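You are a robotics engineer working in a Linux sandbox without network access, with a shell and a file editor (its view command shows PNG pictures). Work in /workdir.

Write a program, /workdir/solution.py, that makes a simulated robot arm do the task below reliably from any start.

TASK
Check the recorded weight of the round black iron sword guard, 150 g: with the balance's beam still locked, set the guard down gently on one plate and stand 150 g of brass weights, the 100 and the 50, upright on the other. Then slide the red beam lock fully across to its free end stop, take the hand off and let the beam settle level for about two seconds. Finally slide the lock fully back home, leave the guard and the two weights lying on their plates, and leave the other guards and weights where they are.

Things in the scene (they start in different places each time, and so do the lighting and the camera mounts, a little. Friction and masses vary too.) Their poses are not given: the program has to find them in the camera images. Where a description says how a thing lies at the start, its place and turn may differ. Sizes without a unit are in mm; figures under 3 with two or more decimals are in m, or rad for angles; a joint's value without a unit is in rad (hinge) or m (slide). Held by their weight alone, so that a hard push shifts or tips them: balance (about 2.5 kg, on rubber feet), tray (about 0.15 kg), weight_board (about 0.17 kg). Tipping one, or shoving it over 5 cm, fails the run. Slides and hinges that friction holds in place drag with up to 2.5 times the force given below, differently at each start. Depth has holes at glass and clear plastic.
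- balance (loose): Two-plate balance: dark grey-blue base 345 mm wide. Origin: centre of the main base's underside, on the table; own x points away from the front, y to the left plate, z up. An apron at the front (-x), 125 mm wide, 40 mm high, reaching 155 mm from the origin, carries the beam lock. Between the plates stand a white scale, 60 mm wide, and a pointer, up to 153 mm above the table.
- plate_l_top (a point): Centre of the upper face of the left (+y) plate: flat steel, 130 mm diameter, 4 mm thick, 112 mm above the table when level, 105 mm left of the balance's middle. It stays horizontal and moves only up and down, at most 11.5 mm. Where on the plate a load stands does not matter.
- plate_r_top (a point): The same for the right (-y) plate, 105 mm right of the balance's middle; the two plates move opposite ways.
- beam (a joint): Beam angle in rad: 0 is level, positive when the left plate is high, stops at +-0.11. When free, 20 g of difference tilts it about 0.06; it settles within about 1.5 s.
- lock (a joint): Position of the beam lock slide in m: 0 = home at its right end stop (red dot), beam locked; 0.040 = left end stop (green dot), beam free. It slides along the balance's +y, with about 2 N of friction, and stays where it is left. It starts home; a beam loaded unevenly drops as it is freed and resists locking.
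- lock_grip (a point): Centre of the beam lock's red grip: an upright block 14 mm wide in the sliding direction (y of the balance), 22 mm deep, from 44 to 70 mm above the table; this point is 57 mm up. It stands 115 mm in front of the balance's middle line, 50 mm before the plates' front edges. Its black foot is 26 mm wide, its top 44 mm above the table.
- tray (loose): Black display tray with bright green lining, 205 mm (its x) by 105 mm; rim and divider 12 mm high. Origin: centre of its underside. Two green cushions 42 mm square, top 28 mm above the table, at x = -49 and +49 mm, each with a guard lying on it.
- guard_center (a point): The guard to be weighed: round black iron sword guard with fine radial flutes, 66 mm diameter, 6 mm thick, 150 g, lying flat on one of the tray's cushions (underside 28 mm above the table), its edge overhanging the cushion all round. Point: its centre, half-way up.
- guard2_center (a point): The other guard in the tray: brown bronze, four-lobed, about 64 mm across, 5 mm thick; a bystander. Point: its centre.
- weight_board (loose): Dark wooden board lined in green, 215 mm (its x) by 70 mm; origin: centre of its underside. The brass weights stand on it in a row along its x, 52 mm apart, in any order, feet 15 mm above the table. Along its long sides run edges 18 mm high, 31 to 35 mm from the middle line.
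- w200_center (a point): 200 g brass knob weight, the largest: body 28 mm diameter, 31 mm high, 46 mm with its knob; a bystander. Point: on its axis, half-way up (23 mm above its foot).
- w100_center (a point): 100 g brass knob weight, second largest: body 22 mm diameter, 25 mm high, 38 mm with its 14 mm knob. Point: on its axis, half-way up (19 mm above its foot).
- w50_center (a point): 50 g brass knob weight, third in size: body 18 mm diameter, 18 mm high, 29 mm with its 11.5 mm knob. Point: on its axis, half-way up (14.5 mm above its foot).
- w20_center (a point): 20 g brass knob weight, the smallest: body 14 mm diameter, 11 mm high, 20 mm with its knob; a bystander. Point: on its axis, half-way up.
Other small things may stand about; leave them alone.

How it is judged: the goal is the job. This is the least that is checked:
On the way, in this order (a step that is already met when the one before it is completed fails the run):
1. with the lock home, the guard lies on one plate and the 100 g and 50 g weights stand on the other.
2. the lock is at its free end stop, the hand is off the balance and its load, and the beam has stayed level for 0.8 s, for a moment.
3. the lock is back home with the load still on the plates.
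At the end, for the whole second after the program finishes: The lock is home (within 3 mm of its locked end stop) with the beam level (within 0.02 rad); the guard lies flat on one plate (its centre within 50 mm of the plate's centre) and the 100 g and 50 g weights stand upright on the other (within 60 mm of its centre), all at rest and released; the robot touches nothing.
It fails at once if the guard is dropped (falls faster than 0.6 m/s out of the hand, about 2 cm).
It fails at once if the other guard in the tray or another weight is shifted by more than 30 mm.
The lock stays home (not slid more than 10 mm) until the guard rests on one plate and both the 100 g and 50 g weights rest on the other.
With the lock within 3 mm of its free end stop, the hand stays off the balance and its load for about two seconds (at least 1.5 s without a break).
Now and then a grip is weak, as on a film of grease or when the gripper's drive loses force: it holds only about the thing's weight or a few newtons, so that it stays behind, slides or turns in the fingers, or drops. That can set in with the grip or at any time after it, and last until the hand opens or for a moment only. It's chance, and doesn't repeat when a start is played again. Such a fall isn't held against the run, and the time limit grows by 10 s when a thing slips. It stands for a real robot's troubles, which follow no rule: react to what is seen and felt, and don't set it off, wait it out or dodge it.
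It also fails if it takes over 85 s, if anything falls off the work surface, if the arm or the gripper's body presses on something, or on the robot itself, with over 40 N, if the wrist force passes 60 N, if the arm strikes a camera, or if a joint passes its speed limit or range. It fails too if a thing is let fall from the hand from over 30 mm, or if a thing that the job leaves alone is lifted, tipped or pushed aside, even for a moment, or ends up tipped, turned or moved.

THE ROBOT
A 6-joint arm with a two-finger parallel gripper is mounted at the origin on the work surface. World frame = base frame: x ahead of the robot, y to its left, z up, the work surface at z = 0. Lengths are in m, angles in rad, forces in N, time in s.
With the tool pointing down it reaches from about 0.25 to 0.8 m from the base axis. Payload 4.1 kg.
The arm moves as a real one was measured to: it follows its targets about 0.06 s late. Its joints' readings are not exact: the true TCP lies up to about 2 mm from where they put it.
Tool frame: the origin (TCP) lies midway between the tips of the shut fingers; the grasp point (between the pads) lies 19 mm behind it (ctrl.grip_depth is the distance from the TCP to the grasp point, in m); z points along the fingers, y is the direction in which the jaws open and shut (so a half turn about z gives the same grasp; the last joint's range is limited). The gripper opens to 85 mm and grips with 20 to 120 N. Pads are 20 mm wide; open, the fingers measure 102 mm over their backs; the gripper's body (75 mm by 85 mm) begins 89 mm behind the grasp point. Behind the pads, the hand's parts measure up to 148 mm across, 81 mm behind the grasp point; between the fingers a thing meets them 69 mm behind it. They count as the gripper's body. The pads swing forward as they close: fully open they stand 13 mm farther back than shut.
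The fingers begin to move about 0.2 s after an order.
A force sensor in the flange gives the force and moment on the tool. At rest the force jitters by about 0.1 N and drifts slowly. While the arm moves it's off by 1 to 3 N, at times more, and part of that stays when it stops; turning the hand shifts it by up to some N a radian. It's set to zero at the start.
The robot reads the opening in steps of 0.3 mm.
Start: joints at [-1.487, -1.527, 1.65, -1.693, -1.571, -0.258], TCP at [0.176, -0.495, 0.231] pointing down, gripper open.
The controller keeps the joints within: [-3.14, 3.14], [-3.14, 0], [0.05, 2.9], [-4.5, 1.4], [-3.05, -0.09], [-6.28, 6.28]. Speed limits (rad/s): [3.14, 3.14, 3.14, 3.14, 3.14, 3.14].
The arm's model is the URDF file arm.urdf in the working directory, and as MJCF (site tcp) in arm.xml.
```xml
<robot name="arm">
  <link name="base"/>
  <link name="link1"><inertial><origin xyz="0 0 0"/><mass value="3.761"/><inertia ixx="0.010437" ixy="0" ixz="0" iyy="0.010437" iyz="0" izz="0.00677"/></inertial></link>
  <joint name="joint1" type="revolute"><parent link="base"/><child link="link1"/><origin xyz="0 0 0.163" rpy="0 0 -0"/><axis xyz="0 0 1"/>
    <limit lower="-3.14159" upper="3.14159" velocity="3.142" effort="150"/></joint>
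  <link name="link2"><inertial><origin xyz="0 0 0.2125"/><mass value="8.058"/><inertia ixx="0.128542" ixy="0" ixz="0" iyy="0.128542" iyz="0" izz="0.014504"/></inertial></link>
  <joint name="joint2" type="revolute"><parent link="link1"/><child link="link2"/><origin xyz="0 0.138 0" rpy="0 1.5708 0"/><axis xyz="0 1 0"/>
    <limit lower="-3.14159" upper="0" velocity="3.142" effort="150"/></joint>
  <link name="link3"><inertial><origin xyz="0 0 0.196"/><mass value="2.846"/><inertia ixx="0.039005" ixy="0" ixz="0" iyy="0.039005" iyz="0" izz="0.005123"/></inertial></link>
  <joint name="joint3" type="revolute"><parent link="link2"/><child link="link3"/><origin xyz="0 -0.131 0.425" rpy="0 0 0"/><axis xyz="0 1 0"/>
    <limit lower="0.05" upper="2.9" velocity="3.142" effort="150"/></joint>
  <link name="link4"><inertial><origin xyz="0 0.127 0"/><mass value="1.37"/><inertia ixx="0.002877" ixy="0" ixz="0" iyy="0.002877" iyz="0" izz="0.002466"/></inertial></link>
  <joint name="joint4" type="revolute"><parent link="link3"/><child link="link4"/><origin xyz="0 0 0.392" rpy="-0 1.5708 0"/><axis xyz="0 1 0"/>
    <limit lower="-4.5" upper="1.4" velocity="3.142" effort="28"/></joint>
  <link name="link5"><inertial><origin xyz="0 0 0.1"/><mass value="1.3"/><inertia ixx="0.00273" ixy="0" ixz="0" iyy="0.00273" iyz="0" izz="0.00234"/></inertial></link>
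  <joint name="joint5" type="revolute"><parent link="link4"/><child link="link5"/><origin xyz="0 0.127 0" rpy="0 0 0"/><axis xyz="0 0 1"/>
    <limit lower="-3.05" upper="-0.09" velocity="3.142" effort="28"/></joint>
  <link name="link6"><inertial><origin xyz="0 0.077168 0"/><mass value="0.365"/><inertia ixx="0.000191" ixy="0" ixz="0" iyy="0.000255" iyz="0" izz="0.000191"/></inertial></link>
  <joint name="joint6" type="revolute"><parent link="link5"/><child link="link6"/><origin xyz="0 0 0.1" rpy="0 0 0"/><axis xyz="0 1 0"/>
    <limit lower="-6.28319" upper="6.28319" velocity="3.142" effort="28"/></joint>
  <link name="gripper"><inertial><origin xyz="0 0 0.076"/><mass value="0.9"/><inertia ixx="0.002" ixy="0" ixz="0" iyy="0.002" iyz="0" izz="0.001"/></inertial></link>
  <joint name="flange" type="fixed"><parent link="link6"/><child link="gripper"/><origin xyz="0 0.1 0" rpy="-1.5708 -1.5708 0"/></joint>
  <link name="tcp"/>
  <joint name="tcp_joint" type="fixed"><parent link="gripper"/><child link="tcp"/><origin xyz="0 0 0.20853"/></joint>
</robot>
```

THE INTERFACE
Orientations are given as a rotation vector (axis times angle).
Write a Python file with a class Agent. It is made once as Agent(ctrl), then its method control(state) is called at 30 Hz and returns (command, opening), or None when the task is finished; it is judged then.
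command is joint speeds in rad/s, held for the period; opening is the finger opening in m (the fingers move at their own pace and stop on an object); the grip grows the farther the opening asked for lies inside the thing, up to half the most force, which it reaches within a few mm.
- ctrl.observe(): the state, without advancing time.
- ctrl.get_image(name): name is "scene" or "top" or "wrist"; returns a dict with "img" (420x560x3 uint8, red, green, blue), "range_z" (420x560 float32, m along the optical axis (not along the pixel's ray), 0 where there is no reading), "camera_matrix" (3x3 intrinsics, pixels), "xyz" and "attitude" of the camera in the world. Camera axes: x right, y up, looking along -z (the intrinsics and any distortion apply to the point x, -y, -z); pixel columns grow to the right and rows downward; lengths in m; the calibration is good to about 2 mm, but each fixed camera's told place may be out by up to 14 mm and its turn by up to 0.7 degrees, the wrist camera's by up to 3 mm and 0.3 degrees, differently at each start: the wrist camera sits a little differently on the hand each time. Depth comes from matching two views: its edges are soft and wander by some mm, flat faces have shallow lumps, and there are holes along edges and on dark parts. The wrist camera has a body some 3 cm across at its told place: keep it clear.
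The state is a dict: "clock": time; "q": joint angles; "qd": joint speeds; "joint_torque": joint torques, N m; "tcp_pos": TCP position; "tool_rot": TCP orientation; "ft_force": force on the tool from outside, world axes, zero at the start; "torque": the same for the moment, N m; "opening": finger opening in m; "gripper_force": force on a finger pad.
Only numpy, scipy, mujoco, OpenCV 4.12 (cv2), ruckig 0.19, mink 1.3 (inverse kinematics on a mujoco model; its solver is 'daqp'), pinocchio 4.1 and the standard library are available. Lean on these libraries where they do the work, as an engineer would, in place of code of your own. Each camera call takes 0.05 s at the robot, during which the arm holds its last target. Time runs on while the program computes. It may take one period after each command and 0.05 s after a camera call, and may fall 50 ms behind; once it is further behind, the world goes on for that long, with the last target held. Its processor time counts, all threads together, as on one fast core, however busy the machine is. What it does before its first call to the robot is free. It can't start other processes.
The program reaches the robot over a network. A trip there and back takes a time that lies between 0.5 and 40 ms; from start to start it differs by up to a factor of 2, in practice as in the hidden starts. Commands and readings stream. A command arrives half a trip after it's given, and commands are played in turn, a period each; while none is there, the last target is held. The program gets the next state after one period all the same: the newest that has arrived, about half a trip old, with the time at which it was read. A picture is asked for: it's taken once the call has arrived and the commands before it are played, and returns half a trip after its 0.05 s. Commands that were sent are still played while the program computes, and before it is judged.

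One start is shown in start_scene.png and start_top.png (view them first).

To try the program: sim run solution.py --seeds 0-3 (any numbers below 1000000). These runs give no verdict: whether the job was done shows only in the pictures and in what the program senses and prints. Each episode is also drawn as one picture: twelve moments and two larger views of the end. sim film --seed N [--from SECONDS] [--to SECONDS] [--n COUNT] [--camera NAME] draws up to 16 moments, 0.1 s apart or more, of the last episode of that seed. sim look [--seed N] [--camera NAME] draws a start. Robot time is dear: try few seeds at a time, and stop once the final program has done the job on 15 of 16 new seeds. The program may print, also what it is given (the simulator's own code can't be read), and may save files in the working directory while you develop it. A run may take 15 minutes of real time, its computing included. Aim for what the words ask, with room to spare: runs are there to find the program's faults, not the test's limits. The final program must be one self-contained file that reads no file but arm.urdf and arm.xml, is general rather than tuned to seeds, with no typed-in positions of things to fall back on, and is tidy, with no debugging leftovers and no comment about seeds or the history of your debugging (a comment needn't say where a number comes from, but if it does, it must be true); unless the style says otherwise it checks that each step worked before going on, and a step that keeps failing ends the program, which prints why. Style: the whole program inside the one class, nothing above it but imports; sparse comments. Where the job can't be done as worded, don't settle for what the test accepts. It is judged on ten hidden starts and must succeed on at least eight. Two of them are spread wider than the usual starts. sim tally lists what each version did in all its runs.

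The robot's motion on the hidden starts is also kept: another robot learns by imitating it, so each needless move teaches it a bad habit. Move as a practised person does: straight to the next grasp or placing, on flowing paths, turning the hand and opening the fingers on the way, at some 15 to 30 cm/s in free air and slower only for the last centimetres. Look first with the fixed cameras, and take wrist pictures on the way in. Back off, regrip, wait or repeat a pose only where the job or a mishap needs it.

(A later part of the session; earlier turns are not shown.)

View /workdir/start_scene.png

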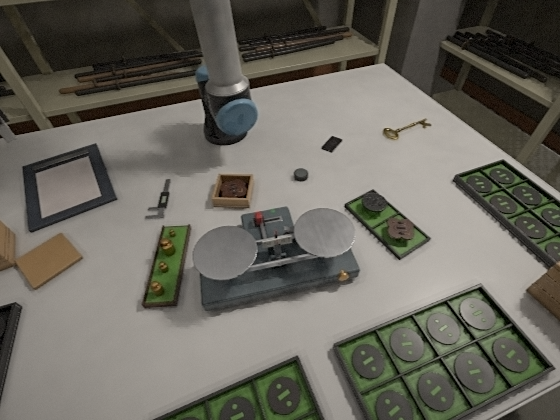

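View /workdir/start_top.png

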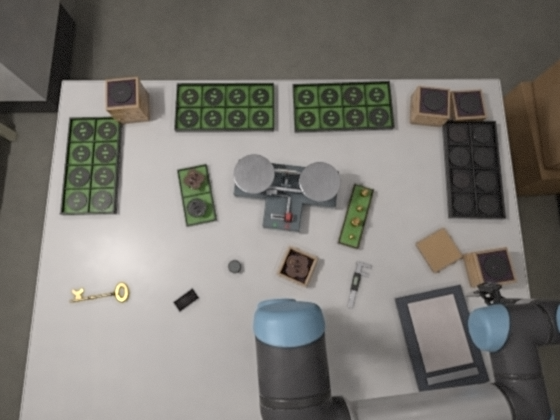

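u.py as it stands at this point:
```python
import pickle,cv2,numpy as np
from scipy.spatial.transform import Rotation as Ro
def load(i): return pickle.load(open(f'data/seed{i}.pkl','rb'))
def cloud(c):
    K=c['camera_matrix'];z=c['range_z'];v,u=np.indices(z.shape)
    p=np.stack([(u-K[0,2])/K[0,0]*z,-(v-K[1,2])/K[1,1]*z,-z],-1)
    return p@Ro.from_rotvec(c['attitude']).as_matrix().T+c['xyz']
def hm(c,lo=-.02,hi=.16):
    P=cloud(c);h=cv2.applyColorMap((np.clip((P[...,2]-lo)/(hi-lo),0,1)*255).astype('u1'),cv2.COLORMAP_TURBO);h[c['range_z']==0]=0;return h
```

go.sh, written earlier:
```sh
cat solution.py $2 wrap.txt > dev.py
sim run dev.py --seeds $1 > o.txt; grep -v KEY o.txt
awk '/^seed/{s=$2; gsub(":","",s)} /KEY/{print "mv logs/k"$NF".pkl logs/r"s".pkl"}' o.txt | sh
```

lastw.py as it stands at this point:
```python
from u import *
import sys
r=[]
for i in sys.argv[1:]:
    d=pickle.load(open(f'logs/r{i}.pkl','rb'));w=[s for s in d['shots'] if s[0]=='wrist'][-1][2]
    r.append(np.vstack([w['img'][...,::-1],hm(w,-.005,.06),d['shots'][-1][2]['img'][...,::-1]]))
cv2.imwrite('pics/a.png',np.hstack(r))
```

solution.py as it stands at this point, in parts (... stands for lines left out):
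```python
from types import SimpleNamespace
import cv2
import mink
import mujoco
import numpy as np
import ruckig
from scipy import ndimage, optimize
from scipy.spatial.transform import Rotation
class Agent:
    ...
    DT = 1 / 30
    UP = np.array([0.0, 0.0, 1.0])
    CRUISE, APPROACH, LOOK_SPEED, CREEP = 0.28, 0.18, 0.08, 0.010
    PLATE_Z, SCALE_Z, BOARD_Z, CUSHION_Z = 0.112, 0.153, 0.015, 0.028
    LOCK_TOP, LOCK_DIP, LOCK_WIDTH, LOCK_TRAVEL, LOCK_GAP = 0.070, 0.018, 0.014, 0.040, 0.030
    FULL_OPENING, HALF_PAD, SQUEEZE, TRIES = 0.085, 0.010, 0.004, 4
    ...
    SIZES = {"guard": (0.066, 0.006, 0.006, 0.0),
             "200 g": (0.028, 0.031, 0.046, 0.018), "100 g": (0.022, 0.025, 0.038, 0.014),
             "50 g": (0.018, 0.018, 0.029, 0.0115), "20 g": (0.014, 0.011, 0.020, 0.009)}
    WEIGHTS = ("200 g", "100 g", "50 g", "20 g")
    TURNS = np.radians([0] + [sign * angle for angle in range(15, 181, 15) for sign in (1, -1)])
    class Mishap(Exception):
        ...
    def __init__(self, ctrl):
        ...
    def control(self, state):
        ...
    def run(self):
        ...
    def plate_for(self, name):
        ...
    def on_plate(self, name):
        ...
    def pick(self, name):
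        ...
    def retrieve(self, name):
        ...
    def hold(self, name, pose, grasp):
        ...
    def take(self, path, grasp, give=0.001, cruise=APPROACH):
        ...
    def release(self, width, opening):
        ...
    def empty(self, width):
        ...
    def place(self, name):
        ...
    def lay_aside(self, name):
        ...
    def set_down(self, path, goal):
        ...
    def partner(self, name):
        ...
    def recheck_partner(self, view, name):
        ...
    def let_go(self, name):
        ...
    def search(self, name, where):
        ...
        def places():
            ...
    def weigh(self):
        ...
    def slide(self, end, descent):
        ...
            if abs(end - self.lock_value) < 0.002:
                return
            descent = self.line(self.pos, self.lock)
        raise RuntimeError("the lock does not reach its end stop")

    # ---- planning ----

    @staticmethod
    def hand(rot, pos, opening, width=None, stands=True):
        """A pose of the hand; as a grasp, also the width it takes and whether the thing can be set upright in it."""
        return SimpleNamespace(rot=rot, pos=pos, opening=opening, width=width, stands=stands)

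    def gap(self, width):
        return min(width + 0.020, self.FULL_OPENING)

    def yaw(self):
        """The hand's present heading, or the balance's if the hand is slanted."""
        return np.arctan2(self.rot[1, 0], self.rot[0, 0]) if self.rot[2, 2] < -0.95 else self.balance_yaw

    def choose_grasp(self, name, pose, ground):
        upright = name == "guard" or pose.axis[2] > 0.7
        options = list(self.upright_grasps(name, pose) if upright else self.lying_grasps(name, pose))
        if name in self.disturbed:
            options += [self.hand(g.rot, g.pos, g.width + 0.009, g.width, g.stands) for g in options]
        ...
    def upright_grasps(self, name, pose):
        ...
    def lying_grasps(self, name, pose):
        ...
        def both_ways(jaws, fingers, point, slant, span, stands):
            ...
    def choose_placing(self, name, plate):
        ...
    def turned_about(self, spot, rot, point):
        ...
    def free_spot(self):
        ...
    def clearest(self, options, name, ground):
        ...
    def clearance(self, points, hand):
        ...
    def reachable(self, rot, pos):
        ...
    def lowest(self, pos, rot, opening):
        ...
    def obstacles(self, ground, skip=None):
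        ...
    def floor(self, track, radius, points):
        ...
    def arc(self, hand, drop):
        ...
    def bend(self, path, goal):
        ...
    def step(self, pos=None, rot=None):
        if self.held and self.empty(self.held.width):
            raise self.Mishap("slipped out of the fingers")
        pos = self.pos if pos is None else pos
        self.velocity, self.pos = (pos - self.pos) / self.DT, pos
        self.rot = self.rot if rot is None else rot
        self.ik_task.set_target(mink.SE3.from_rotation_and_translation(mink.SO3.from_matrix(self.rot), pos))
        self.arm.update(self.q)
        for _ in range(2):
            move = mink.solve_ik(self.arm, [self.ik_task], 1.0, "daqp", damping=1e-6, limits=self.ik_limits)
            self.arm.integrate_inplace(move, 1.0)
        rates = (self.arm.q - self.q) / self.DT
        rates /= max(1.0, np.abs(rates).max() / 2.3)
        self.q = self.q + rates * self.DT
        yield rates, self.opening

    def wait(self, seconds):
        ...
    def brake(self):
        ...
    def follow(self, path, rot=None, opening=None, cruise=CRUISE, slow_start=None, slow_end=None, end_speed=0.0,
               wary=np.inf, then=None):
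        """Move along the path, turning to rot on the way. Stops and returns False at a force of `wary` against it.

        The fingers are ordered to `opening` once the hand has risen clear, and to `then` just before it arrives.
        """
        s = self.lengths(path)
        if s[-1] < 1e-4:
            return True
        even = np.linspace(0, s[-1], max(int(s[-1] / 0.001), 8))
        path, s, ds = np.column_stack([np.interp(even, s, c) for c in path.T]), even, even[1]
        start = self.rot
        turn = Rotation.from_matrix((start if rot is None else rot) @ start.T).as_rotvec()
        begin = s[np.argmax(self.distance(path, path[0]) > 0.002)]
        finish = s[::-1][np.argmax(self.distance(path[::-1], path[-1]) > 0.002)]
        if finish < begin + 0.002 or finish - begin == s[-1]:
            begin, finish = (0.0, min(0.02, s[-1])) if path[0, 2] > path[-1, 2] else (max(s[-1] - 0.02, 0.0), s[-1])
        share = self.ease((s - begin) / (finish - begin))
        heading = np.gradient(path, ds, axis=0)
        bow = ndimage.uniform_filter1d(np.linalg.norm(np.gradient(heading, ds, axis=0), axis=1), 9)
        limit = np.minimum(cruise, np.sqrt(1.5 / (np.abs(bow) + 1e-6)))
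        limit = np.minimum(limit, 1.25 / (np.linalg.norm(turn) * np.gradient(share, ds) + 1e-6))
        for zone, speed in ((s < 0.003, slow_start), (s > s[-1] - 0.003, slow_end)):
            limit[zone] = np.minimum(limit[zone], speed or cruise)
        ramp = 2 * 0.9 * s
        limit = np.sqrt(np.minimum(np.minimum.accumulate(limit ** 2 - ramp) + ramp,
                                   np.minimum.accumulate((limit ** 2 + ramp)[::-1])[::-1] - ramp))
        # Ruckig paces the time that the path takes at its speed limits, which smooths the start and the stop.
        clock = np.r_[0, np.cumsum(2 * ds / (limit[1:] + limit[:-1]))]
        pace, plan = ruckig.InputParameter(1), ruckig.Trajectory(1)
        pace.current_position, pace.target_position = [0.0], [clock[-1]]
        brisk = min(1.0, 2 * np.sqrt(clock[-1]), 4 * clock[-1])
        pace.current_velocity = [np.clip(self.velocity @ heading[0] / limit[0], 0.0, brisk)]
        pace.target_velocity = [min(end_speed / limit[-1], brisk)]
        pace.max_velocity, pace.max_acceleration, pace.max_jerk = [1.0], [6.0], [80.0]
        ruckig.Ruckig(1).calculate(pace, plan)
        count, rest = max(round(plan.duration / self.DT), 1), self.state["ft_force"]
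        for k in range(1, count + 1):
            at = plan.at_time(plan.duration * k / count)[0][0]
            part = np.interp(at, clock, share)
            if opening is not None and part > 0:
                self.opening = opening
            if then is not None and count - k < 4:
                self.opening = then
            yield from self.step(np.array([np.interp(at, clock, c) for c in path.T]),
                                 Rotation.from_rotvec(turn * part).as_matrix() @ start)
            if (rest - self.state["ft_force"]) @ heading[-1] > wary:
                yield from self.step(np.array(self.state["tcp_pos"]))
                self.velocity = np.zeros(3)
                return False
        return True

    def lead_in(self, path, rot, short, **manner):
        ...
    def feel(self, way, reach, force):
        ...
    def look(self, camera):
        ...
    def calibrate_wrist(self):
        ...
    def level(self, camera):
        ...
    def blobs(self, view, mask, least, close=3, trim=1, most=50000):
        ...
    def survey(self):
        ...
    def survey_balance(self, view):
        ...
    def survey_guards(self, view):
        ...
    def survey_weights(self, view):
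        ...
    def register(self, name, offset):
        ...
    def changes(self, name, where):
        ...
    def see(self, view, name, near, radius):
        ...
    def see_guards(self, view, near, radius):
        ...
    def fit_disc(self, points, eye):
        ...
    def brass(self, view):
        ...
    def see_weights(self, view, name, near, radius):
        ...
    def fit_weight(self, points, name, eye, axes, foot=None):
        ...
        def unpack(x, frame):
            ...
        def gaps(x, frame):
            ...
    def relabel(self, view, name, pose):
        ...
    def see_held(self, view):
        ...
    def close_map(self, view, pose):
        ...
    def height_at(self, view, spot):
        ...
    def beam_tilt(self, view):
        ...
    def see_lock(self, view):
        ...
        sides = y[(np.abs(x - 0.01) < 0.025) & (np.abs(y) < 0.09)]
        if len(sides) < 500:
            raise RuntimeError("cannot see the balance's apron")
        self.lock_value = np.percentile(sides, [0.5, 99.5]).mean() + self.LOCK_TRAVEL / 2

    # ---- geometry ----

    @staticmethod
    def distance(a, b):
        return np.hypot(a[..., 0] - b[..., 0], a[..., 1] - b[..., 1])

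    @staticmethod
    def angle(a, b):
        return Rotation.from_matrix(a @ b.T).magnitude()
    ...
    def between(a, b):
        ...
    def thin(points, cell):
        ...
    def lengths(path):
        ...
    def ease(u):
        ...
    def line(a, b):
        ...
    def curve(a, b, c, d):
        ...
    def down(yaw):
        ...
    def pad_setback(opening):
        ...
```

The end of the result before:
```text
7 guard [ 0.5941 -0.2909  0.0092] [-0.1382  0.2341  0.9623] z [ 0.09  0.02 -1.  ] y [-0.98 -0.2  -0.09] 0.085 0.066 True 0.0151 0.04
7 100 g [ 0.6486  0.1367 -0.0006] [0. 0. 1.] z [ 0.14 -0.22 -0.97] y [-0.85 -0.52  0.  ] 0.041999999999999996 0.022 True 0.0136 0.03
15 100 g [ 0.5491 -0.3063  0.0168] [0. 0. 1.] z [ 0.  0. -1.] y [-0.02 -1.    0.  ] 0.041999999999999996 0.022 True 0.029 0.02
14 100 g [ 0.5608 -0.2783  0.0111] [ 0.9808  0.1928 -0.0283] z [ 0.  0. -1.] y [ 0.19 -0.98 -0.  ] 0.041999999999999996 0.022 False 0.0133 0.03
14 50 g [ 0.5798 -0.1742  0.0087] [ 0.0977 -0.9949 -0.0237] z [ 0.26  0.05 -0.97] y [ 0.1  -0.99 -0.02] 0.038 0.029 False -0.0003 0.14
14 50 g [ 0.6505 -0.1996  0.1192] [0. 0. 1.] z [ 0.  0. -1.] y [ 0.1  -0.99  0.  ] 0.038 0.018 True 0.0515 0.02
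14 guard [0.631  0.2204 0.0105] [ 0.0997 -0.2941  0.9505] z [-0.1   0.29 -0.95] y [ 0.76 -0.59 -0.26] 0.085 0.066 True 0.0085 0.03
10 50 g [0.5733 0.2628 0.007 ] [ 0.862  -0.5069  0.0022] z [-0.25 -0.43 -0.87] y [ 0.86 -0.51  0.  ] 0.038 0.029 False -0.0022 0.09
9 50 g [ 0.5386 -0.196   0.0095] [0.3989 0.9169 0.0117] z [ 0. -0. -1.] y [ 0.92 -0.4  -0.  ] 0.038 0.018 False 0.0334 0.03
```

```bash
cd /workdir; sed -i 's/if finish < begin + 0.002 or finish - begin == s\[-1\]:/if self.distance(path[0], path[-1]) < 0.005:/' solution.py; sh go.sh 7,14,15,16 d1.txt | grep -vE "drawn| fit | disc | lock "
```

```text
seed 7: ran (46.59 s)
  peaks (forces smoothed over 0.04 s; joint_speed as a share of its limit): {'wrist_N': 12.33, 'joint_speed': 0.73}
  printed:
    3.2 DROP guard [ 0.555 -0.387  0.033]
    guard: slipped out of the fingers
    14.9 DROP 100 g [0.603 0.229 0.155]
    100 g: slipped out of the fingers
    27.1 DROP 50 g [0.504 0.338 0.109]
    50 g: slipped out of the fingers
    The beam settled level (+0.001 rad): the guard weighs 150 g.
seed 14: ran (37.07 s)
  peaks (forces smoothed over 0.04 s; joint_speed as a share of its limit): {'wrist_N': 13.47, 'joint_speed': 0.23}
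  printed:
    3.0 DROP 100 g [ 0.43  -0.334  0.034]
    100 g: slipped out of the fingers
    14.6 DROP 50 g [ 0.636 -0.212  0.164]
    50 g: slipped out of the fingers
    19.8 DROP guard [0.63  0.284 0.023]
    guard: slipped out of the fingers
    The beam settled level (+0.000 rad): the guard weighs 150 g.
seed 15: ran (42.3 s)
  peaks (forces smoothed over 0.04 s; joint_speed as a share of its limit): {'wrist_N': 13.92, 'joint_speed': 0.42}
  printed:
    3.5 DROP 100 g [ 0.548 -0.311  0.091]
    100 g: slipped out of the fingers
    14.5 DROP 50 g [ 0.595 -0.326  0.04 ]
    50 g: slipped out of the fingers
    25.3 DROP guard [0.452 0.379 0.084]
    guard: slipped out of the fingers
    The beam settled level (-0.007 rad): the guard weighs 150 g.
seed 16: stopped at 42.38 s: the force at the wrist passed 60 N (42.38 s, 0.08 s of it while the program computed)
  peaks (forces smoothed over 0.04 s; joint_speed as a share of its limit): {'wrist_N': 69.31, 'joint_speed': 0.73}
  printed:
    3.3 DROP guard [ 0.381 -0.304  0.108]
    guard: slipped out of the fingers
    14.6 DROP 100 g [0.538 0.383 0.082]
    100 g: slipped out of the fingers
    27.3 DROP 50 g [0.583 0.378 0.16 ]
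    50 g: slipped out of the fingers
    50 g: not resting on its plate
4 run
```

```bash
cd /workdir; sed -n '/^seed 16/,$p' o.txt | tail -16; sim film --seed 16 --from 31 --to 42.4 --n 16; ls logs
```

```text
    27.3 DROP 50 g [0.583 0.378 0.16 ]
    50 g: slipped out of the fingers
    29.1 fit 50 g [0.5829 0.2855 0.009 ] [-0.04 -1.   -0.01] 0.73
    29.4 fit 50 g [0.5838 0.2856 0.0093] [-0.08 -1.   -0.02] 0.64
    29.9 fit 50 g [0.5832 0.2861 0.009 ] [-0.03 -1.    0.03] 0.57
    35.3 fit 50 g [ 0.0117  0.0002 -0.0017] [-0.97 -0.08 -0.23] 0.47
    36.7 fit 100 g [0.5761 0.1579 0.1127] [-0.01 -0.    1.  ] 0.56
    50 g: not resting on its plate
    40.6 fit 50 g [0.5861 0.1151 0.1128] [-0.02 -0.01  1.  ] 0.54
    40.8 fit 50 g [0.5868 0.1152 0.1127] [-0.03 -0.    1.  ] 0.62
    41.8 lock [ 0.4632 -0.0361 -0.0526] 0.0007
seed 7 drawn, picture: /workdir/pics/film_46_7.png
seed 14 drawn, picture: /workdir/pics/film_46_14.png
seed 15 drawn, picture: /workdir/pics/film_46_15.png
seed 16 drawn, picture: /workdir/pics/film_46_16.png
4 run
picture: /workdir/pics/part_1_16.png
r0.pkl
r1.pkl
r10.pkl
r11.pkl
r12.pkl
r13.pkl
r14.pkl
r15.pkl
r2.pkl
r3.pkl
r4.pkl
r5.pkl
r6.pkl
r7.pkl
r8.pkl
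r9.pkl
```

View /workdir/pics/part_1_16.png

View /workdir/pics/film_46_16.png

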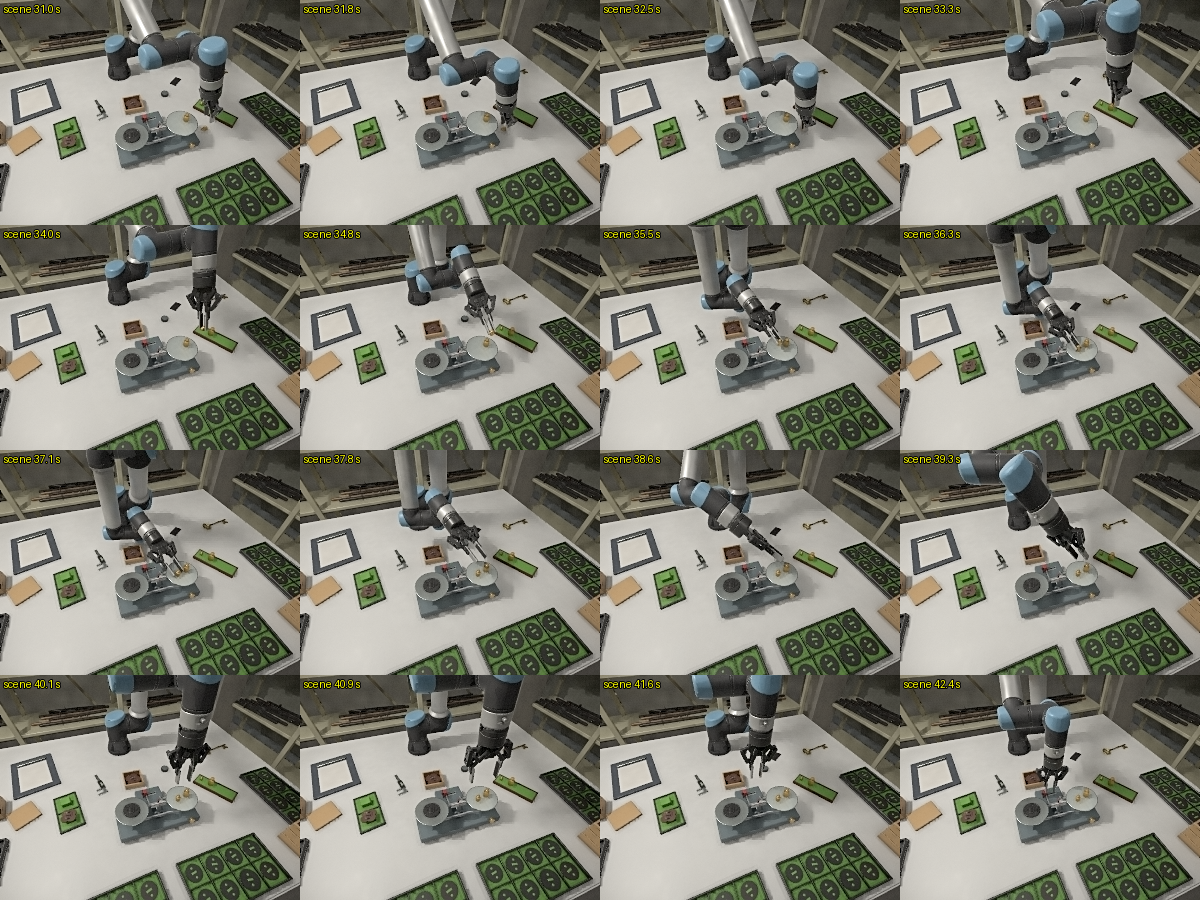

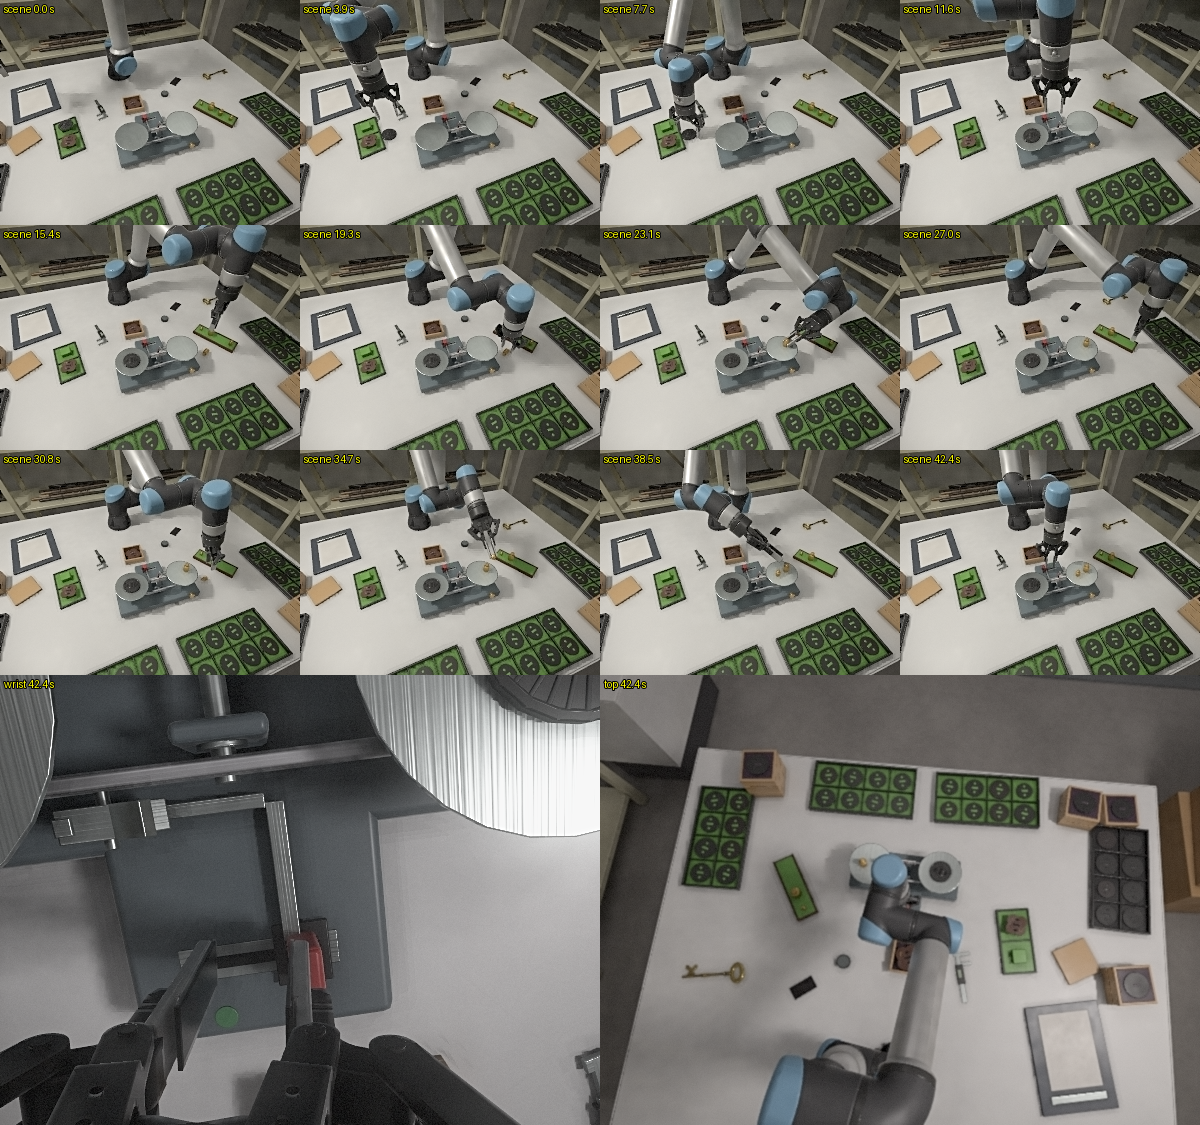

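```bash
cd /workdir; cat > e9.py <<'E'
exec(open('ed.py').read())
rep('''        start = self.rot
        turn = Rotation.from_matrix((start if rot is None else rot) @ start.T).as_rotvec()
''','''        start = self.slant_and_yaw(self.rot)
        turn = np.zeros(3) if rot is None else self.slant_and_yaw(rot) - start
''')
rep('''            yield from self.step(np.array([np.interp(at, clock, c) for c in path.T]),
                                 Rotation.from_rotvec(turn * part).as_matrix() @ start)
''','''            *slant, yaw = start + part * turn
            yield from self.step(np.array([np.interp(at, clock, c) for c in path.T]),
                                 Rotation.from_rotvec([*slant, 0]).as_matrix() @ self.down(yaw))
''')
rep('''    @staticmethod
    def thin(''','''    def slant_and_yaw(self, rot):
        """The hand's attitude in three numbers; moving straight between such triples never winds up the wrist."""
        slant = Rotation.from_matrix(self.between(-self.UP, rot[:, 2]))
        x, y, _ = slant.inv().apply(rot[:, 0])
        return np.r_[slant.as_rotvec()[:2], np.arctan2(y, x)]

    @staticmethod
    def thin(''')
rep('''        rates = (self.arm.q - self.q) / self.DT
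''','''        if np.linalg.norm(self.ik_task.compute_error(self.arm)[:3]) > 0.008:
            raise RuntimeError("the arm cannot reach its next pose")
        rates = (self.arm.q - self.q) / self.DT
''')
rep('''    def yaw(self):
        """The hand's present heading, or the balance's if the hand is slanted."""
        return np.arctan2(self.rot[1, 0], self.rot[0, 0]) if self.rot[2, 2] < -0.95 else self.balance_yaw
''','''    def yaw(self):
        """The hand's present heading, kept within a quarter turn of straight ahead."""
        return np.clip(self.slant_and_yaw(self.rot)[2], -np.pi / 2, np.pi / 2)
''')
open('solution.py','w').write(s)
E
python e9.py; python - <<'E'
import pickle,numpy as np
for i in (7,14,15):
    q=np.array([l['q'] for l in pickle.load(open(f'/workdir/logs/r{i}.pkl','rb'))['log']]);print(i,q.min(0).round(2),q.max(0).round(2),q[-1].round(2))
E
(echo 'PLAN={"guard":(0.4,0.6),"50 g":(0.6,0.8),"100 g":(0.3,0.5)}'; cat drop.txt) > d3.txt; sh go.sh 16,17,18 d3.txt | grep -vE "drawn| fit | disc | lock "; python - <<'E'
import pickle,numpy as np,os
for i in (16,17,18):
  if os.path.exists(f'/workdir/logs/r{i}.pkl'):
    q=np.array([l['q'] for l in pickle.load(open(f'/workdir/logs/r{i}.pkl','rb'))['log']]);print(i,q.min(0).round(2),q.max(0).round(2),q[-1].round(2))
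E
```

```text
7 [-1.49 -1.56  1.07 -3.54 -2.38 -0.77] [ 0.43 -0.86  2.13 -1.27 -1.43  1.67] [-0.38 -1.39  1.84 -2.03 -1.57 -0.31]
14 [-1.49 -1.56  1.15 -2.24 -1.57 -0.74] [ 0.23 -0.99  1.95 -1.63 -1.57  0.12] [-0.46 -1.34  1.78 -2.02 -1.57 -0.56]
15 [-1.49 -1.59  1.42 -2.22 -1.57 -1.69] [ 0.49 -1.01  2.11 -1.69 -1.35  0.61] [-0.15 -1.56  2.04 -2.05 -1.57 -0.02]
seed 16: ran (53.06 s, 0.07 s of it while the program computed)
  peaks (forces smoothed over 0.04 s; joint_speed as a share of its limit): {'wrist_N': 11.77, 'joint_speed': 0.59}
  printed:
    3.2 DROP guard [ 0.382 -0.303  0.108]
    guard: slipped out of the fingers
    15.1 DROP 100 g [0.537 0.39  0.056]
    100 g: slipped out of the fingers
    33.4 DROP 50 g [0.579 0.351 0.137]
    50 g: slipped out of the fingers
    The beam settled level (-0.000 rad): the guard weighs 150 g.
seed 17: ran (61.15 s, 0.07 s of it while the program computed)
  peaks (forces smoothed over 0.04 s; joint_speed as a share of its limit): {'wrist_N': 9.6, 'joint_speed': 0.59}
  printed:
    3.6 DROP 100 g [ 0.561 -0.277  0.092]
    100 g: slipped out of the fingers
    24.9 DROP 50 g [ 0.49  -0.279  0.161]
    50 g: slipped out of the fingers
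    49.1 DROP guard [0.348 0.266 0.094]
    guard: slipped out of the fingers
    Stopped: cannot find the guard again
seed 18: ran (57.9 s)
  peaks (forces smoothed over 0.04 s; joint_speed as a share of its limit): {'wrist_N': 10.97, 'joint_speed': 0.56}
  printed:
    3.3 DROP 100 g [ 0.405 -0.307  0.063]
    100 g: slipped out of the fingers
    16.2 DROP 50 g [ 0.577 -0.239  0.13 ]
    50 g: slipped out of the fingers
    50 g: not resting on its plate
    39.6 DROP guard [0.558 0.343 0.112]
    guard: slipped out of the fingers
    The beam settled level (-0.004 rad): the guard weighs 150 g.
3 run
16 [-1.49 -1.61  0.89 -2.35 -2.3  -1.65] [ 0.91 -0.83  2.13 -0.91 -1.19  2.02] [-0.26 -1.58  2.06 -2.05 -1.57 -0.22]
17 [-1.49 -2.18  1.47 -2.49 -2.36 -2.11] [ 0.83 -1.09  2.29 -1.68 -0.76  2.03] [-0.13 -1.65  1.96 -1.88 -1.57 -0.09]
18 [-1.49 -1.59  1.26 -2.8  -2.36 -2.14] [ 0.39 -1.01  2.22 -1.43 -0.84  1.58] [-0.13 -1.37  1.83 -2.03 -1.57 -0.02]
```

```bash
cd /workdir; cp logs/r17.pkl keep/; sed -n '/DROP guard \[0.348/,/^seed 18/p' o.txt; python - <<'E'
from u import *
d=pickle.load(open('keep/r17.pkl','rb'));S=[s for s in d['shots'] if s[1]>49.2]
ims=[cv2.putText(s[2]['img'][...,::-1].copy(),'%s %.1f'%s[:2],(5,20),0,.7,(0,0,255),2) for s in S][:9]
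while len(ims)%3: ims.append(ims[0]*0)
cv2.imwrite('pics/a.png',np.vstack([np.hstack(ims[i:i+3]) for i in range(0,len(ims),3)]))
E
```

View /workdir/pics/a.png

```text
    49.1 DROP guard [0.348 0.266 0.094]
    guard: slipped out of the fingers
    Stopped: cannot find the guard again
    KEY 330480
seed 18: ran (57.9 s)
```

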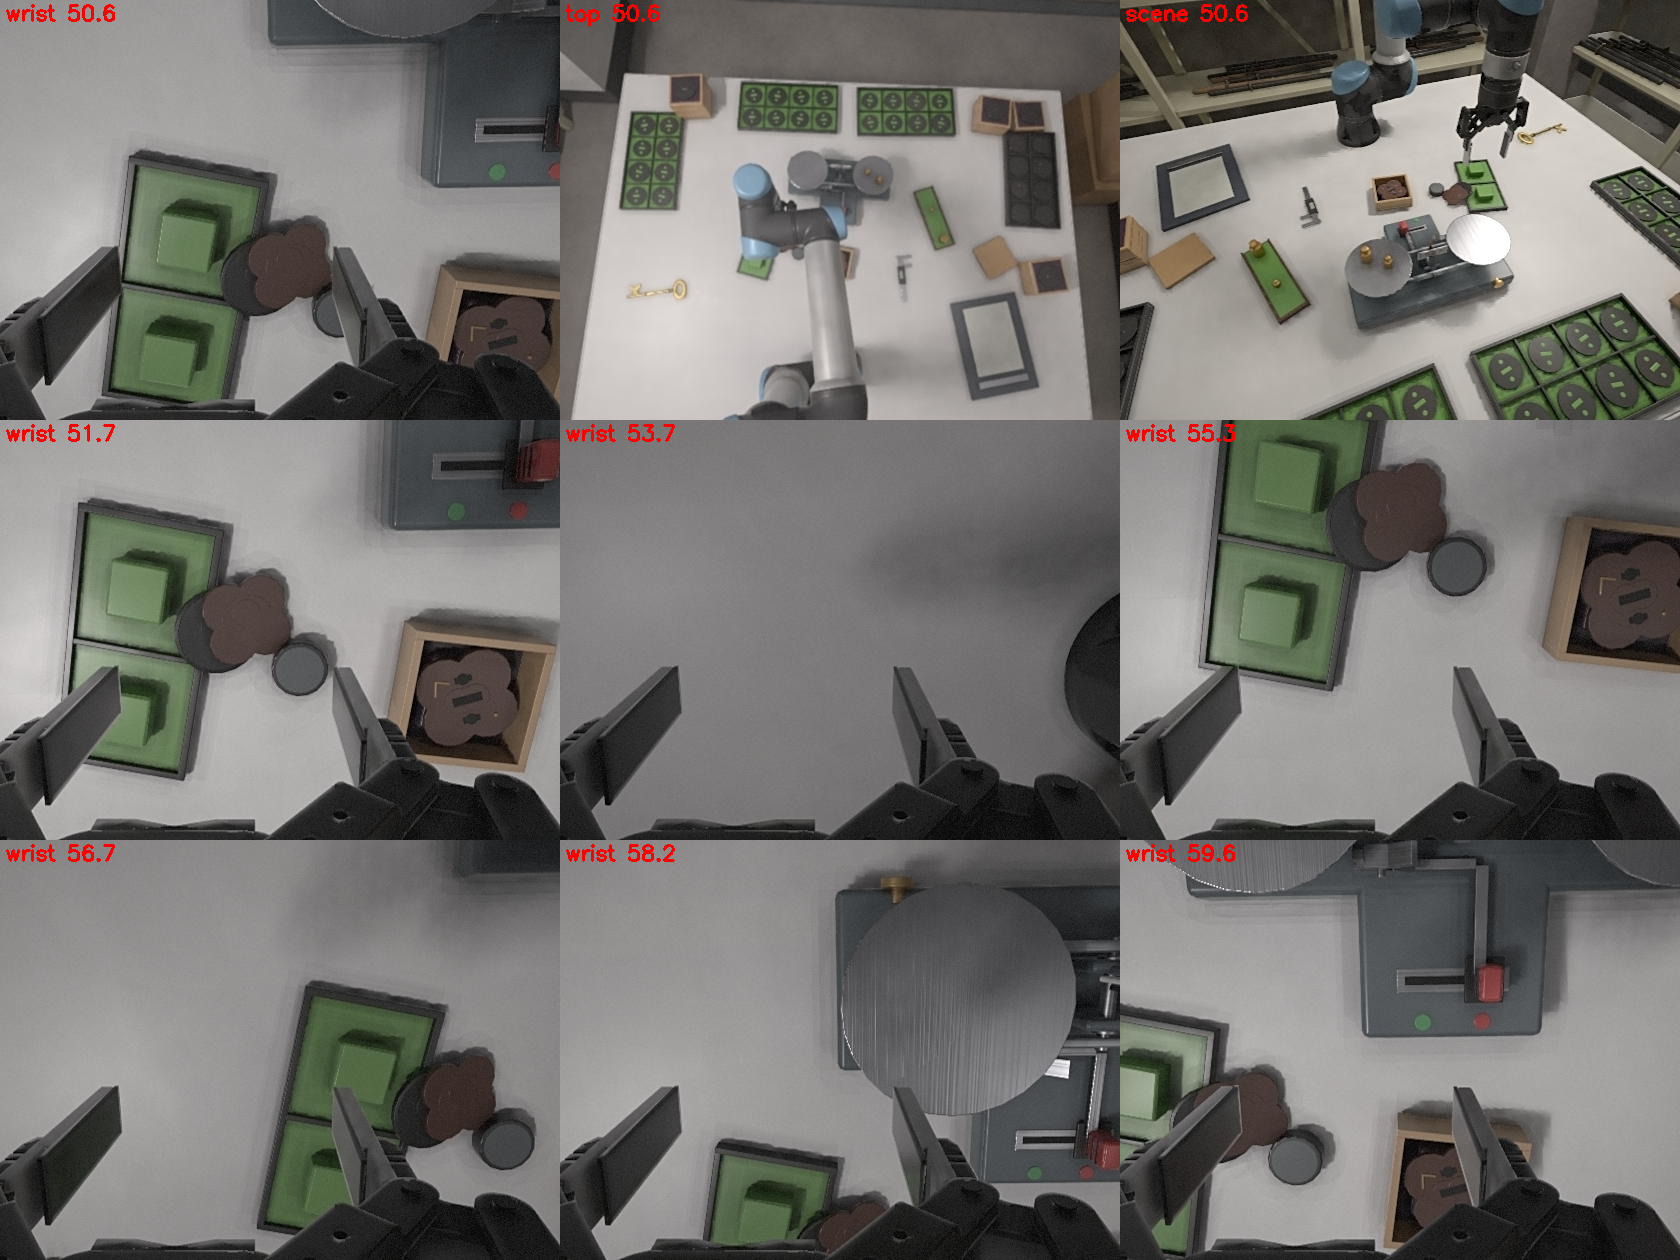

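```bash
cd /workdir; sim run solution.py --seeds 200-215 | grep -v drawn | grep -v printed: ; sim tally | tail -4
```

```text
seed 200: ran (28.04 s)
  peaks (forces smoothed over 0.04 s; joint_speed as a share of its limit): {'wrist_N': 12.1, 'joint_speed': 0.26}
    The beam settled level (-0.001 rad): the guard weighs 150 g.
seed 201: ran (27.27 s)
  peaks (forces smoothed over 0.04 s; joint_speed as a share of its limit): {'wrist_N': 13.07, 'joint_speed': 0.3}
    The beam settled level (+0.006 rad): the guard weighs 150 g.
seed 202: ran (29.1 s)
  peaks (forces smoothed over 0.04 s; joint_speed as a share of its limit): {'wrist_N': 14.08, 'joint_speed': 0.25}
    The beam settled level (-0.006 rad): the guard weighs 150 g.
seed 203: ran (26.68 s, 0.05 s of it while the program computed)
  peaks (forces smoothed over 0.04 s; joint_speed as a share of its limit): {'wrist_N': 17.91, 'joint_speed': 0.26}
    The beam settled level (+0.007 rad): the guard weighs 150 g.
seed 204: ran (26.89 s)
  peaks (forces smoothed over 0.04 s; joint_speed as a share of its limit): {'wrist_N': 9.64, 'joint_speed': 0.25}
    The beam settled level (-0.006 rad): the guard weighs 150 g.
seed 205: ran (27.62 s)
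  peaks (forces smoothed over 0.04 s; joint_speed as a share of its limit): {'wrist_N': 11.34, 'joint_speed': 0.29}
    The beam settled level (+0.000 rad): the guard weighs 150 g.
seed 206: ran (27.47 s)
  peaks (forces smoothed over 0.04 s; joint_speed as a share of its limit): {'wrist_N': 11.53, 'joint_speed': 0.24}
    The beam settled level (+0.000 rad): the guard weighs 150 g.
seed 207: ran (27.65 s)
  peaks (forces smoothed over 0.04 s; joint_speed as a share of its limit): {'wrist_N': 9.97, 'joint_speed': 0.26}
    The beam settled level (-0.005 rad): the guard weighs 150 g.
seed 208: ran (27.42 s)
  peaks (forces smoothed over 0.04 s; joint_speed as a share of its limit): {'wrist_N': 14.22, 'joint_speed': 0.24}
    The beam settled level (+0.008 rad): the guard weighs 150 g.
seed 209: ran (28.31 s)
  peaks (forces smoothed over 0.04 s; joint_speed as a share of its limit): {'wrist_N': 13.38, 'joint_speed': 0.33}
    The beam settled level (+0.004 rad): the guard weighs 150 g.
seed 210: ran (28.01 s)
  peaks (forces smoothed over 0.04 s; joint_speed as a share of its limit): {'wrist_N': 10.89, 'joint_speed': 0.27}
    The beam settled level (+0.006 rad): the guard weighs 150 g.
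seed 211: ran (27.22 s)
  peaks (forces smoothed over 0.04 s; joint_speed as a share of its limit): {'wrist_N': 12.16, 'joint_speed': 0.28}
    The beam settled level (-0.001 rad): the guard weighs 150 g.
seed 212: ran (27.1 s)
  peaks (forces smoothed over 0.04 s; joint_speed as a share of its limit): {'wrist_N': 11.2, 'joint_speed': 0.38}
    The beam settled level (-0.000 rad): the guard weighs 150 g.
seed 213: ran (26.79 s)
  peaks (forces smoothed over 0.04 s; joint_speed as a share of its limit): {'wrist_N': 14.46, 'joint_speed': 0.27}
    The beam settled level (-0.003 rad): the guard weighs 150 g.
seed 214: ran (27.41 s)
  peaks (forces smoothed over 0.04 s; joint_speed as a share of its limit): {'wrist_N': 13.79, 'joint_speed': 0.28}
    The beam settled level (+0.004 rad): the guard weighs 150 g.
seed 215: ran (27.26 s)
  peaks (forces smoothed over 0.04 s; joint_speed as a share of its limit): {'wrist_N': 11.3, 'joint_speed': 0.22}
    The beam settled level (-0.003 rad): the guard weighs 150 g.
16 run
version 11, dev.py: 3 runs, on seeds 7,14-15; peak wrist force 46 N, highest fall 131 mm, largest shift of a thing to be left alone 1 mm
version 12, dev.py: 4 runs, on seeds 7,14-16; peak wrist force 69 N, highest fall 148 mm, largest shift of a thing to be left alone 1 mm
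version 13, dev.py: 3 runs, on seeds 16-18; peak wrist force 12 N, highest fall 126 mm, largest shift of a thing to be left alone 76 mm
version 14, solution.py as it stands: 16 runs, on seeds 200-215; peak wrist force 18 N, highest fall 0 mm, largest shift of a thing to be left alone 2 mm
```

```bash
cd /workdir; sim tally; python - <<'E'
import cv2,glob,numpy as np
R=[]
for i in range(200,216):
    f=cv2.imread(glob.glob(f'pics/film_*_{i}.png')[0]);R.append(np.hstack([cv2.resize(f[450+50:675-20,900+40:1200-30],(336,226),interpolation=cv2.INTER_CUBIC),f[675+130:675+356,120:400][:,40:200]]))
cv2.imwrite('pics/e.png',np.vstack([np.hstack(R[i:i+4]) for i in range(0,16,4)]))
E
sed -n '/---- motion/,/---- cameras/p' solution.py
```

View /workdir/pics/e.png

```text
versions 1-2: 14 runs
version 3, dev.py: 1 runs, on seeds 0; peak wrist force 15 N, highest fall 0 mm, largest shift of a thing to be left alone 0 mm
version 4, dev.py: 4 runs, on seeds 1-4; peak wrist force 11 N, highest fall 0 mm, largest shift of a thing to be left alone 1 mm
version 5, dev.py: 1 runs, on seeds 1; peak wrist force 12 N, highest fall 0 mm, largest shift of a thing to be left alone 0 mm
version 6, dev.py: 2 runs, on seeds 5-6; peak wrist force 12 N, highest fall 108 mm, largest shift of a thing to be left alone 1 mm
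version 7, dev.py: 4 runs, on seeds 7-10; peak wrist force 14 N, highest fall 111 mm, largest shift of a thing to be left alone 5 mm
version 8, dev.py: 1 runs, on seeds 11; peak wrist force 18 N, highest fall 2 mm, largest shift of a thing to be left alone 2 mm
version 9, dev.py: 4 runs, on seeds 9,12-14; peak wrist force 13 N, highest fall 139 mm, largest shift of a thing to be left alone 1 mm
version 10, solution.py: 8 runs, on seeds 100-107; peak wrist force 15 N, highest fall 0 mm, largest shift of a thing to be left alone 2 mm
version 11, dev.py: 3 runs, on seeds 7,14-15; peak wrist force 46 N, highest fall 131 mm, largest shift of a thing to be left alone 1 mm
version 12, dev.py: 4 runs, on seeds 7,14-16; peak wrist force 69 N, highest fall 148 mm, largest shift of a thing to be left alone 1 mm
version 13, dev.py: 3 runs, on seeds 16-18; peak wrist force 12 N, highest fall 126 mm, largest shift of a thing to be left alone 76 mm
version 14, solution.py as it stands: 16 runs, on seeds 200-215; peak wrist force 18 N, highest fall 0 mm, largest shift of a thing to be left alone 2 mm
    # ---- motion ----

    def step(self, pos=None, rot=None):
        if self.held and self.empty(self.held.width):
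            raise self.Mishap("slipped out of the fingers")
        pos = self.pos if pos is None else pos
        self.velocity, self.pos = (pos - self.pos) / self.DT, pos
        self.rot = self.rot if rot is None else rot
        self.ik_task.set_target(mink.SE3.from_rotation_and_translation(mink.SO3.from_matrix(self.rot), pos))
        self.arm.update(self.q)
        for _ in range(2):
            move = mink.solve_ik(self.arm, [self.ik_task], 1.0, "daqp", damping=1e-6, limits=self.ik_limits)
            self.arm.integrate_inplace(move, 1.0)
        if np.linalg.norm(self.ik_task.compute_error(self.arm)[:3]) > 0.008:
            raise RuntimeError("the arm cannot reach its next pose")
        rates = (self.arm.q - self.q) / self.DT
        rates /= max(1.0, np.abs(rates).max() / 2.3)
        self.q = self.q + rates * self.DT
        yield rates, self.opening

    def wait(self, seconds):
        for _ in range(round(seconds / self.DT)):
            yield from self.step()

    def brake(self):
        for share, velocity in zip((0.75, 0.5, 0.25, 0.0), [self.velocity] * 4):
            yield from self.step(self.pos + share * velocity * self.DT)

    def follow(self, path, rot=None, opening=None, cruise=CRUISE, slow_start=None, slow_end=None, end_speed=0.0,
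               wary=np.inf, then=None):
        """Move along the path, turning to rot on the way. Stops and returns False at a force of `wary` against it.

        The fingers are ordered to `opening` once the hand has risen clear, and to `then` just before it arrives.
        """
        s = self.lengths(path)
        if s[-1] < 1e-4:
            return True
        even = np.linspace(0, s[-1], max(int(s[-1] / 0.001), 8))
        path, s, ds = np.column_stack([np.interp(even, s, c) for c in path.T]), even, even[1]
        start = self.slant_and_yaw(self.rot)
        turn = np.zeros(3) if rot is None else self.slant_and_yaw(rot) - start
        begin = s[np.argmax(self.distance(path, path[0]) > 0.002)]
        finish = s[::-1][np.argmax(self.distance(path[::-1], path[-1]) > 0.002)]
        if self.distance(path[0], path[-1]) < 0.005:
            begin, finish = (0.0, min(0.02, s[-1])) if path[0, 2] > path[-1, 2] else (max(s[-1] - 0.02, 0.0), s[-1])
        share = self.ease((s - begin) / (finish - begin))
        heading = np.gradient(path, ds, axis=0)
        bow = ndimage.uniform_filter1d(np.linalg.norm(np.gradient(heading, ds, axis=0), axis=1), 9)
        limit = np.minimum(cruise, np.sqrt(1.5 / (np.abs(bow) + 1e-6)))
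        limit = np.minimum(limit, 1.25 / (np.linalg.norm(turn) * np.gradient(share, ds) + 1e-6))
        for zone, speed in ((s < 0.003, slow_start), (s > s[-1] - 0.003, slow_end)):
            limit[zone] = np.minimum(limit[zone], speed or cruise)
        ramp = 2 * 0.9 * s
        limit = np.sqrt(np.minimum(np.minimum.accumulate(limit ** 2 - ramp) + ramp,
                                   np.minimum.accumulate((limit ** 2 + ramp)[::-1])[::-1] - ramp))
        # Ruckig paces the time that the path takes at its speed limits, which smooths the start and the stop.
        clock = np.r_[0, np.cumsum(2 * ds / (limit[1:] + limit[:-1]))]
        pace, plan = ruckig.InputParameter(1), ruckig.Trajectory(1)
        pace.current_position, pace.target_position = [0.0], [clock[-1]]
        brisk = min(1.0, 2 * np.sqrt(clock[-1]), 4 * clock[-1])
        pace.current_velocity = [np.clip(self.velocity @ heading[0] / limit[0], 0.0, brisk)]
        pace.target_velocity = [min(end_speed / limit[-1], brisk)]
        pace.max_velocity, pace.max_acceleration, pace.max_jerk = [1.0], [6.0], [80.0]
        ruckig.Ruckig(1).calculate(pace, plan)
        count, rest = max(round(plan.duration / self.DT), 1), self.state["ft_force"]
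        for k in range(1, count + 1):
            at = plan.at_time(plan.duration * k / count)[0][0]
            part = np.interp(at, clock, share)
            if opening is not None and part > 0:
                self.opening = opening
            if then is not None and count - k < 4:
                self.opening = then
            *slant, yaw = start + part * turn
            yield from self.step(np.array([np.interp(at, clock, c) for c in path.T]),
                                 Rotation.from_rotvec([*slant, 0]).as_matrix() @ self.down(yaw))
            if (rest - self.state["ft_force"]) @ heading[-1] > wary:
                yield from self.step(np.array(self.state["tcp_pos"]))
                self.velocity = np.zeros(3)
                return False
        return True

    def lead_in(self, path, rot, short, **manner):
        """Follow the path up to the place for a wrist picture, and return the rest of it."""
        s = self.lengths(path)
        cut = min(np.searchsorted(s, s[-1] - short), len(path) - 2)
        yield from self.follow(path[:cut + 1], rot, end_speed=self.LOOK_SPEED, **manner)
        return path[cut:]

    def feel(self, way, reach, force):
        """Creep on until something pushes back; return whether it did."""
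        readings = [self.state["ft_force"] @ way]
        for _ in range(round(reach / self.CREEP / self.DT)):
            yield from self.step(self.pos + way * self.CREEP * self.DT)
            readings.append(self.state["ft_force"] @ way)
            if np.median(readings[:5]) - readings[-1] > force:
                yield from self.step(self.pos - way * self.CREEP * 0.1)
                return True
        return False

    # ---- cameras ----
```

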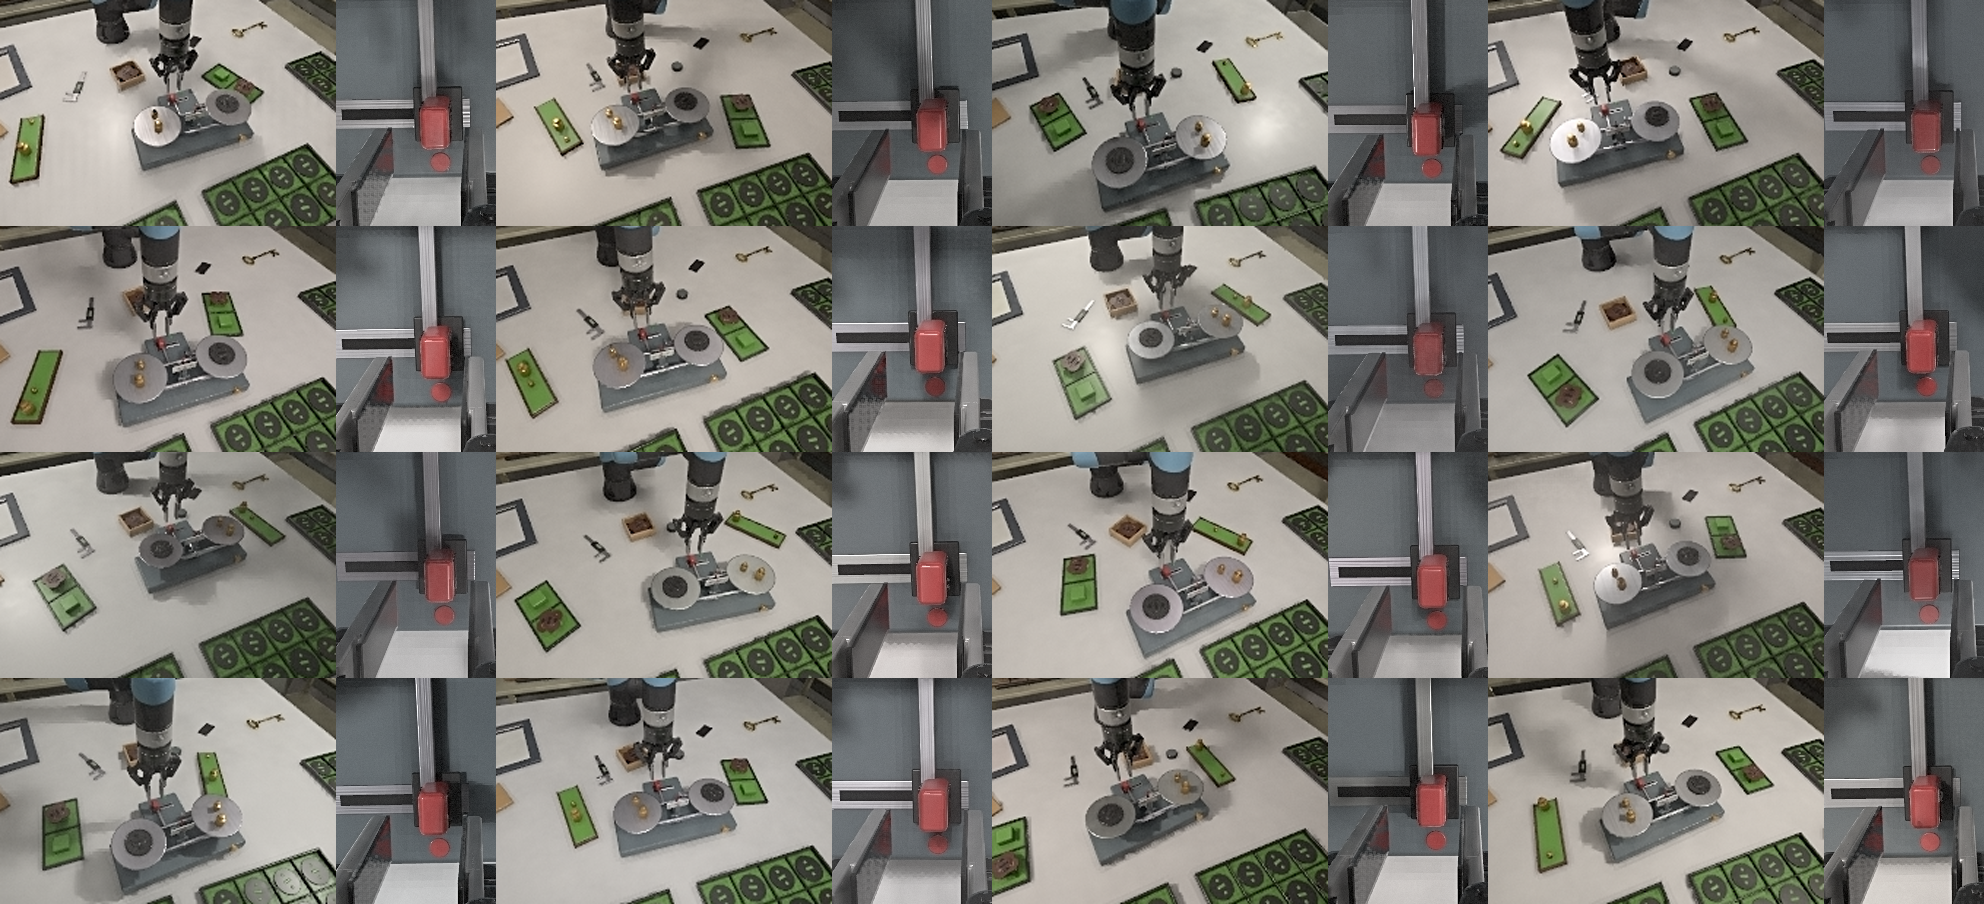

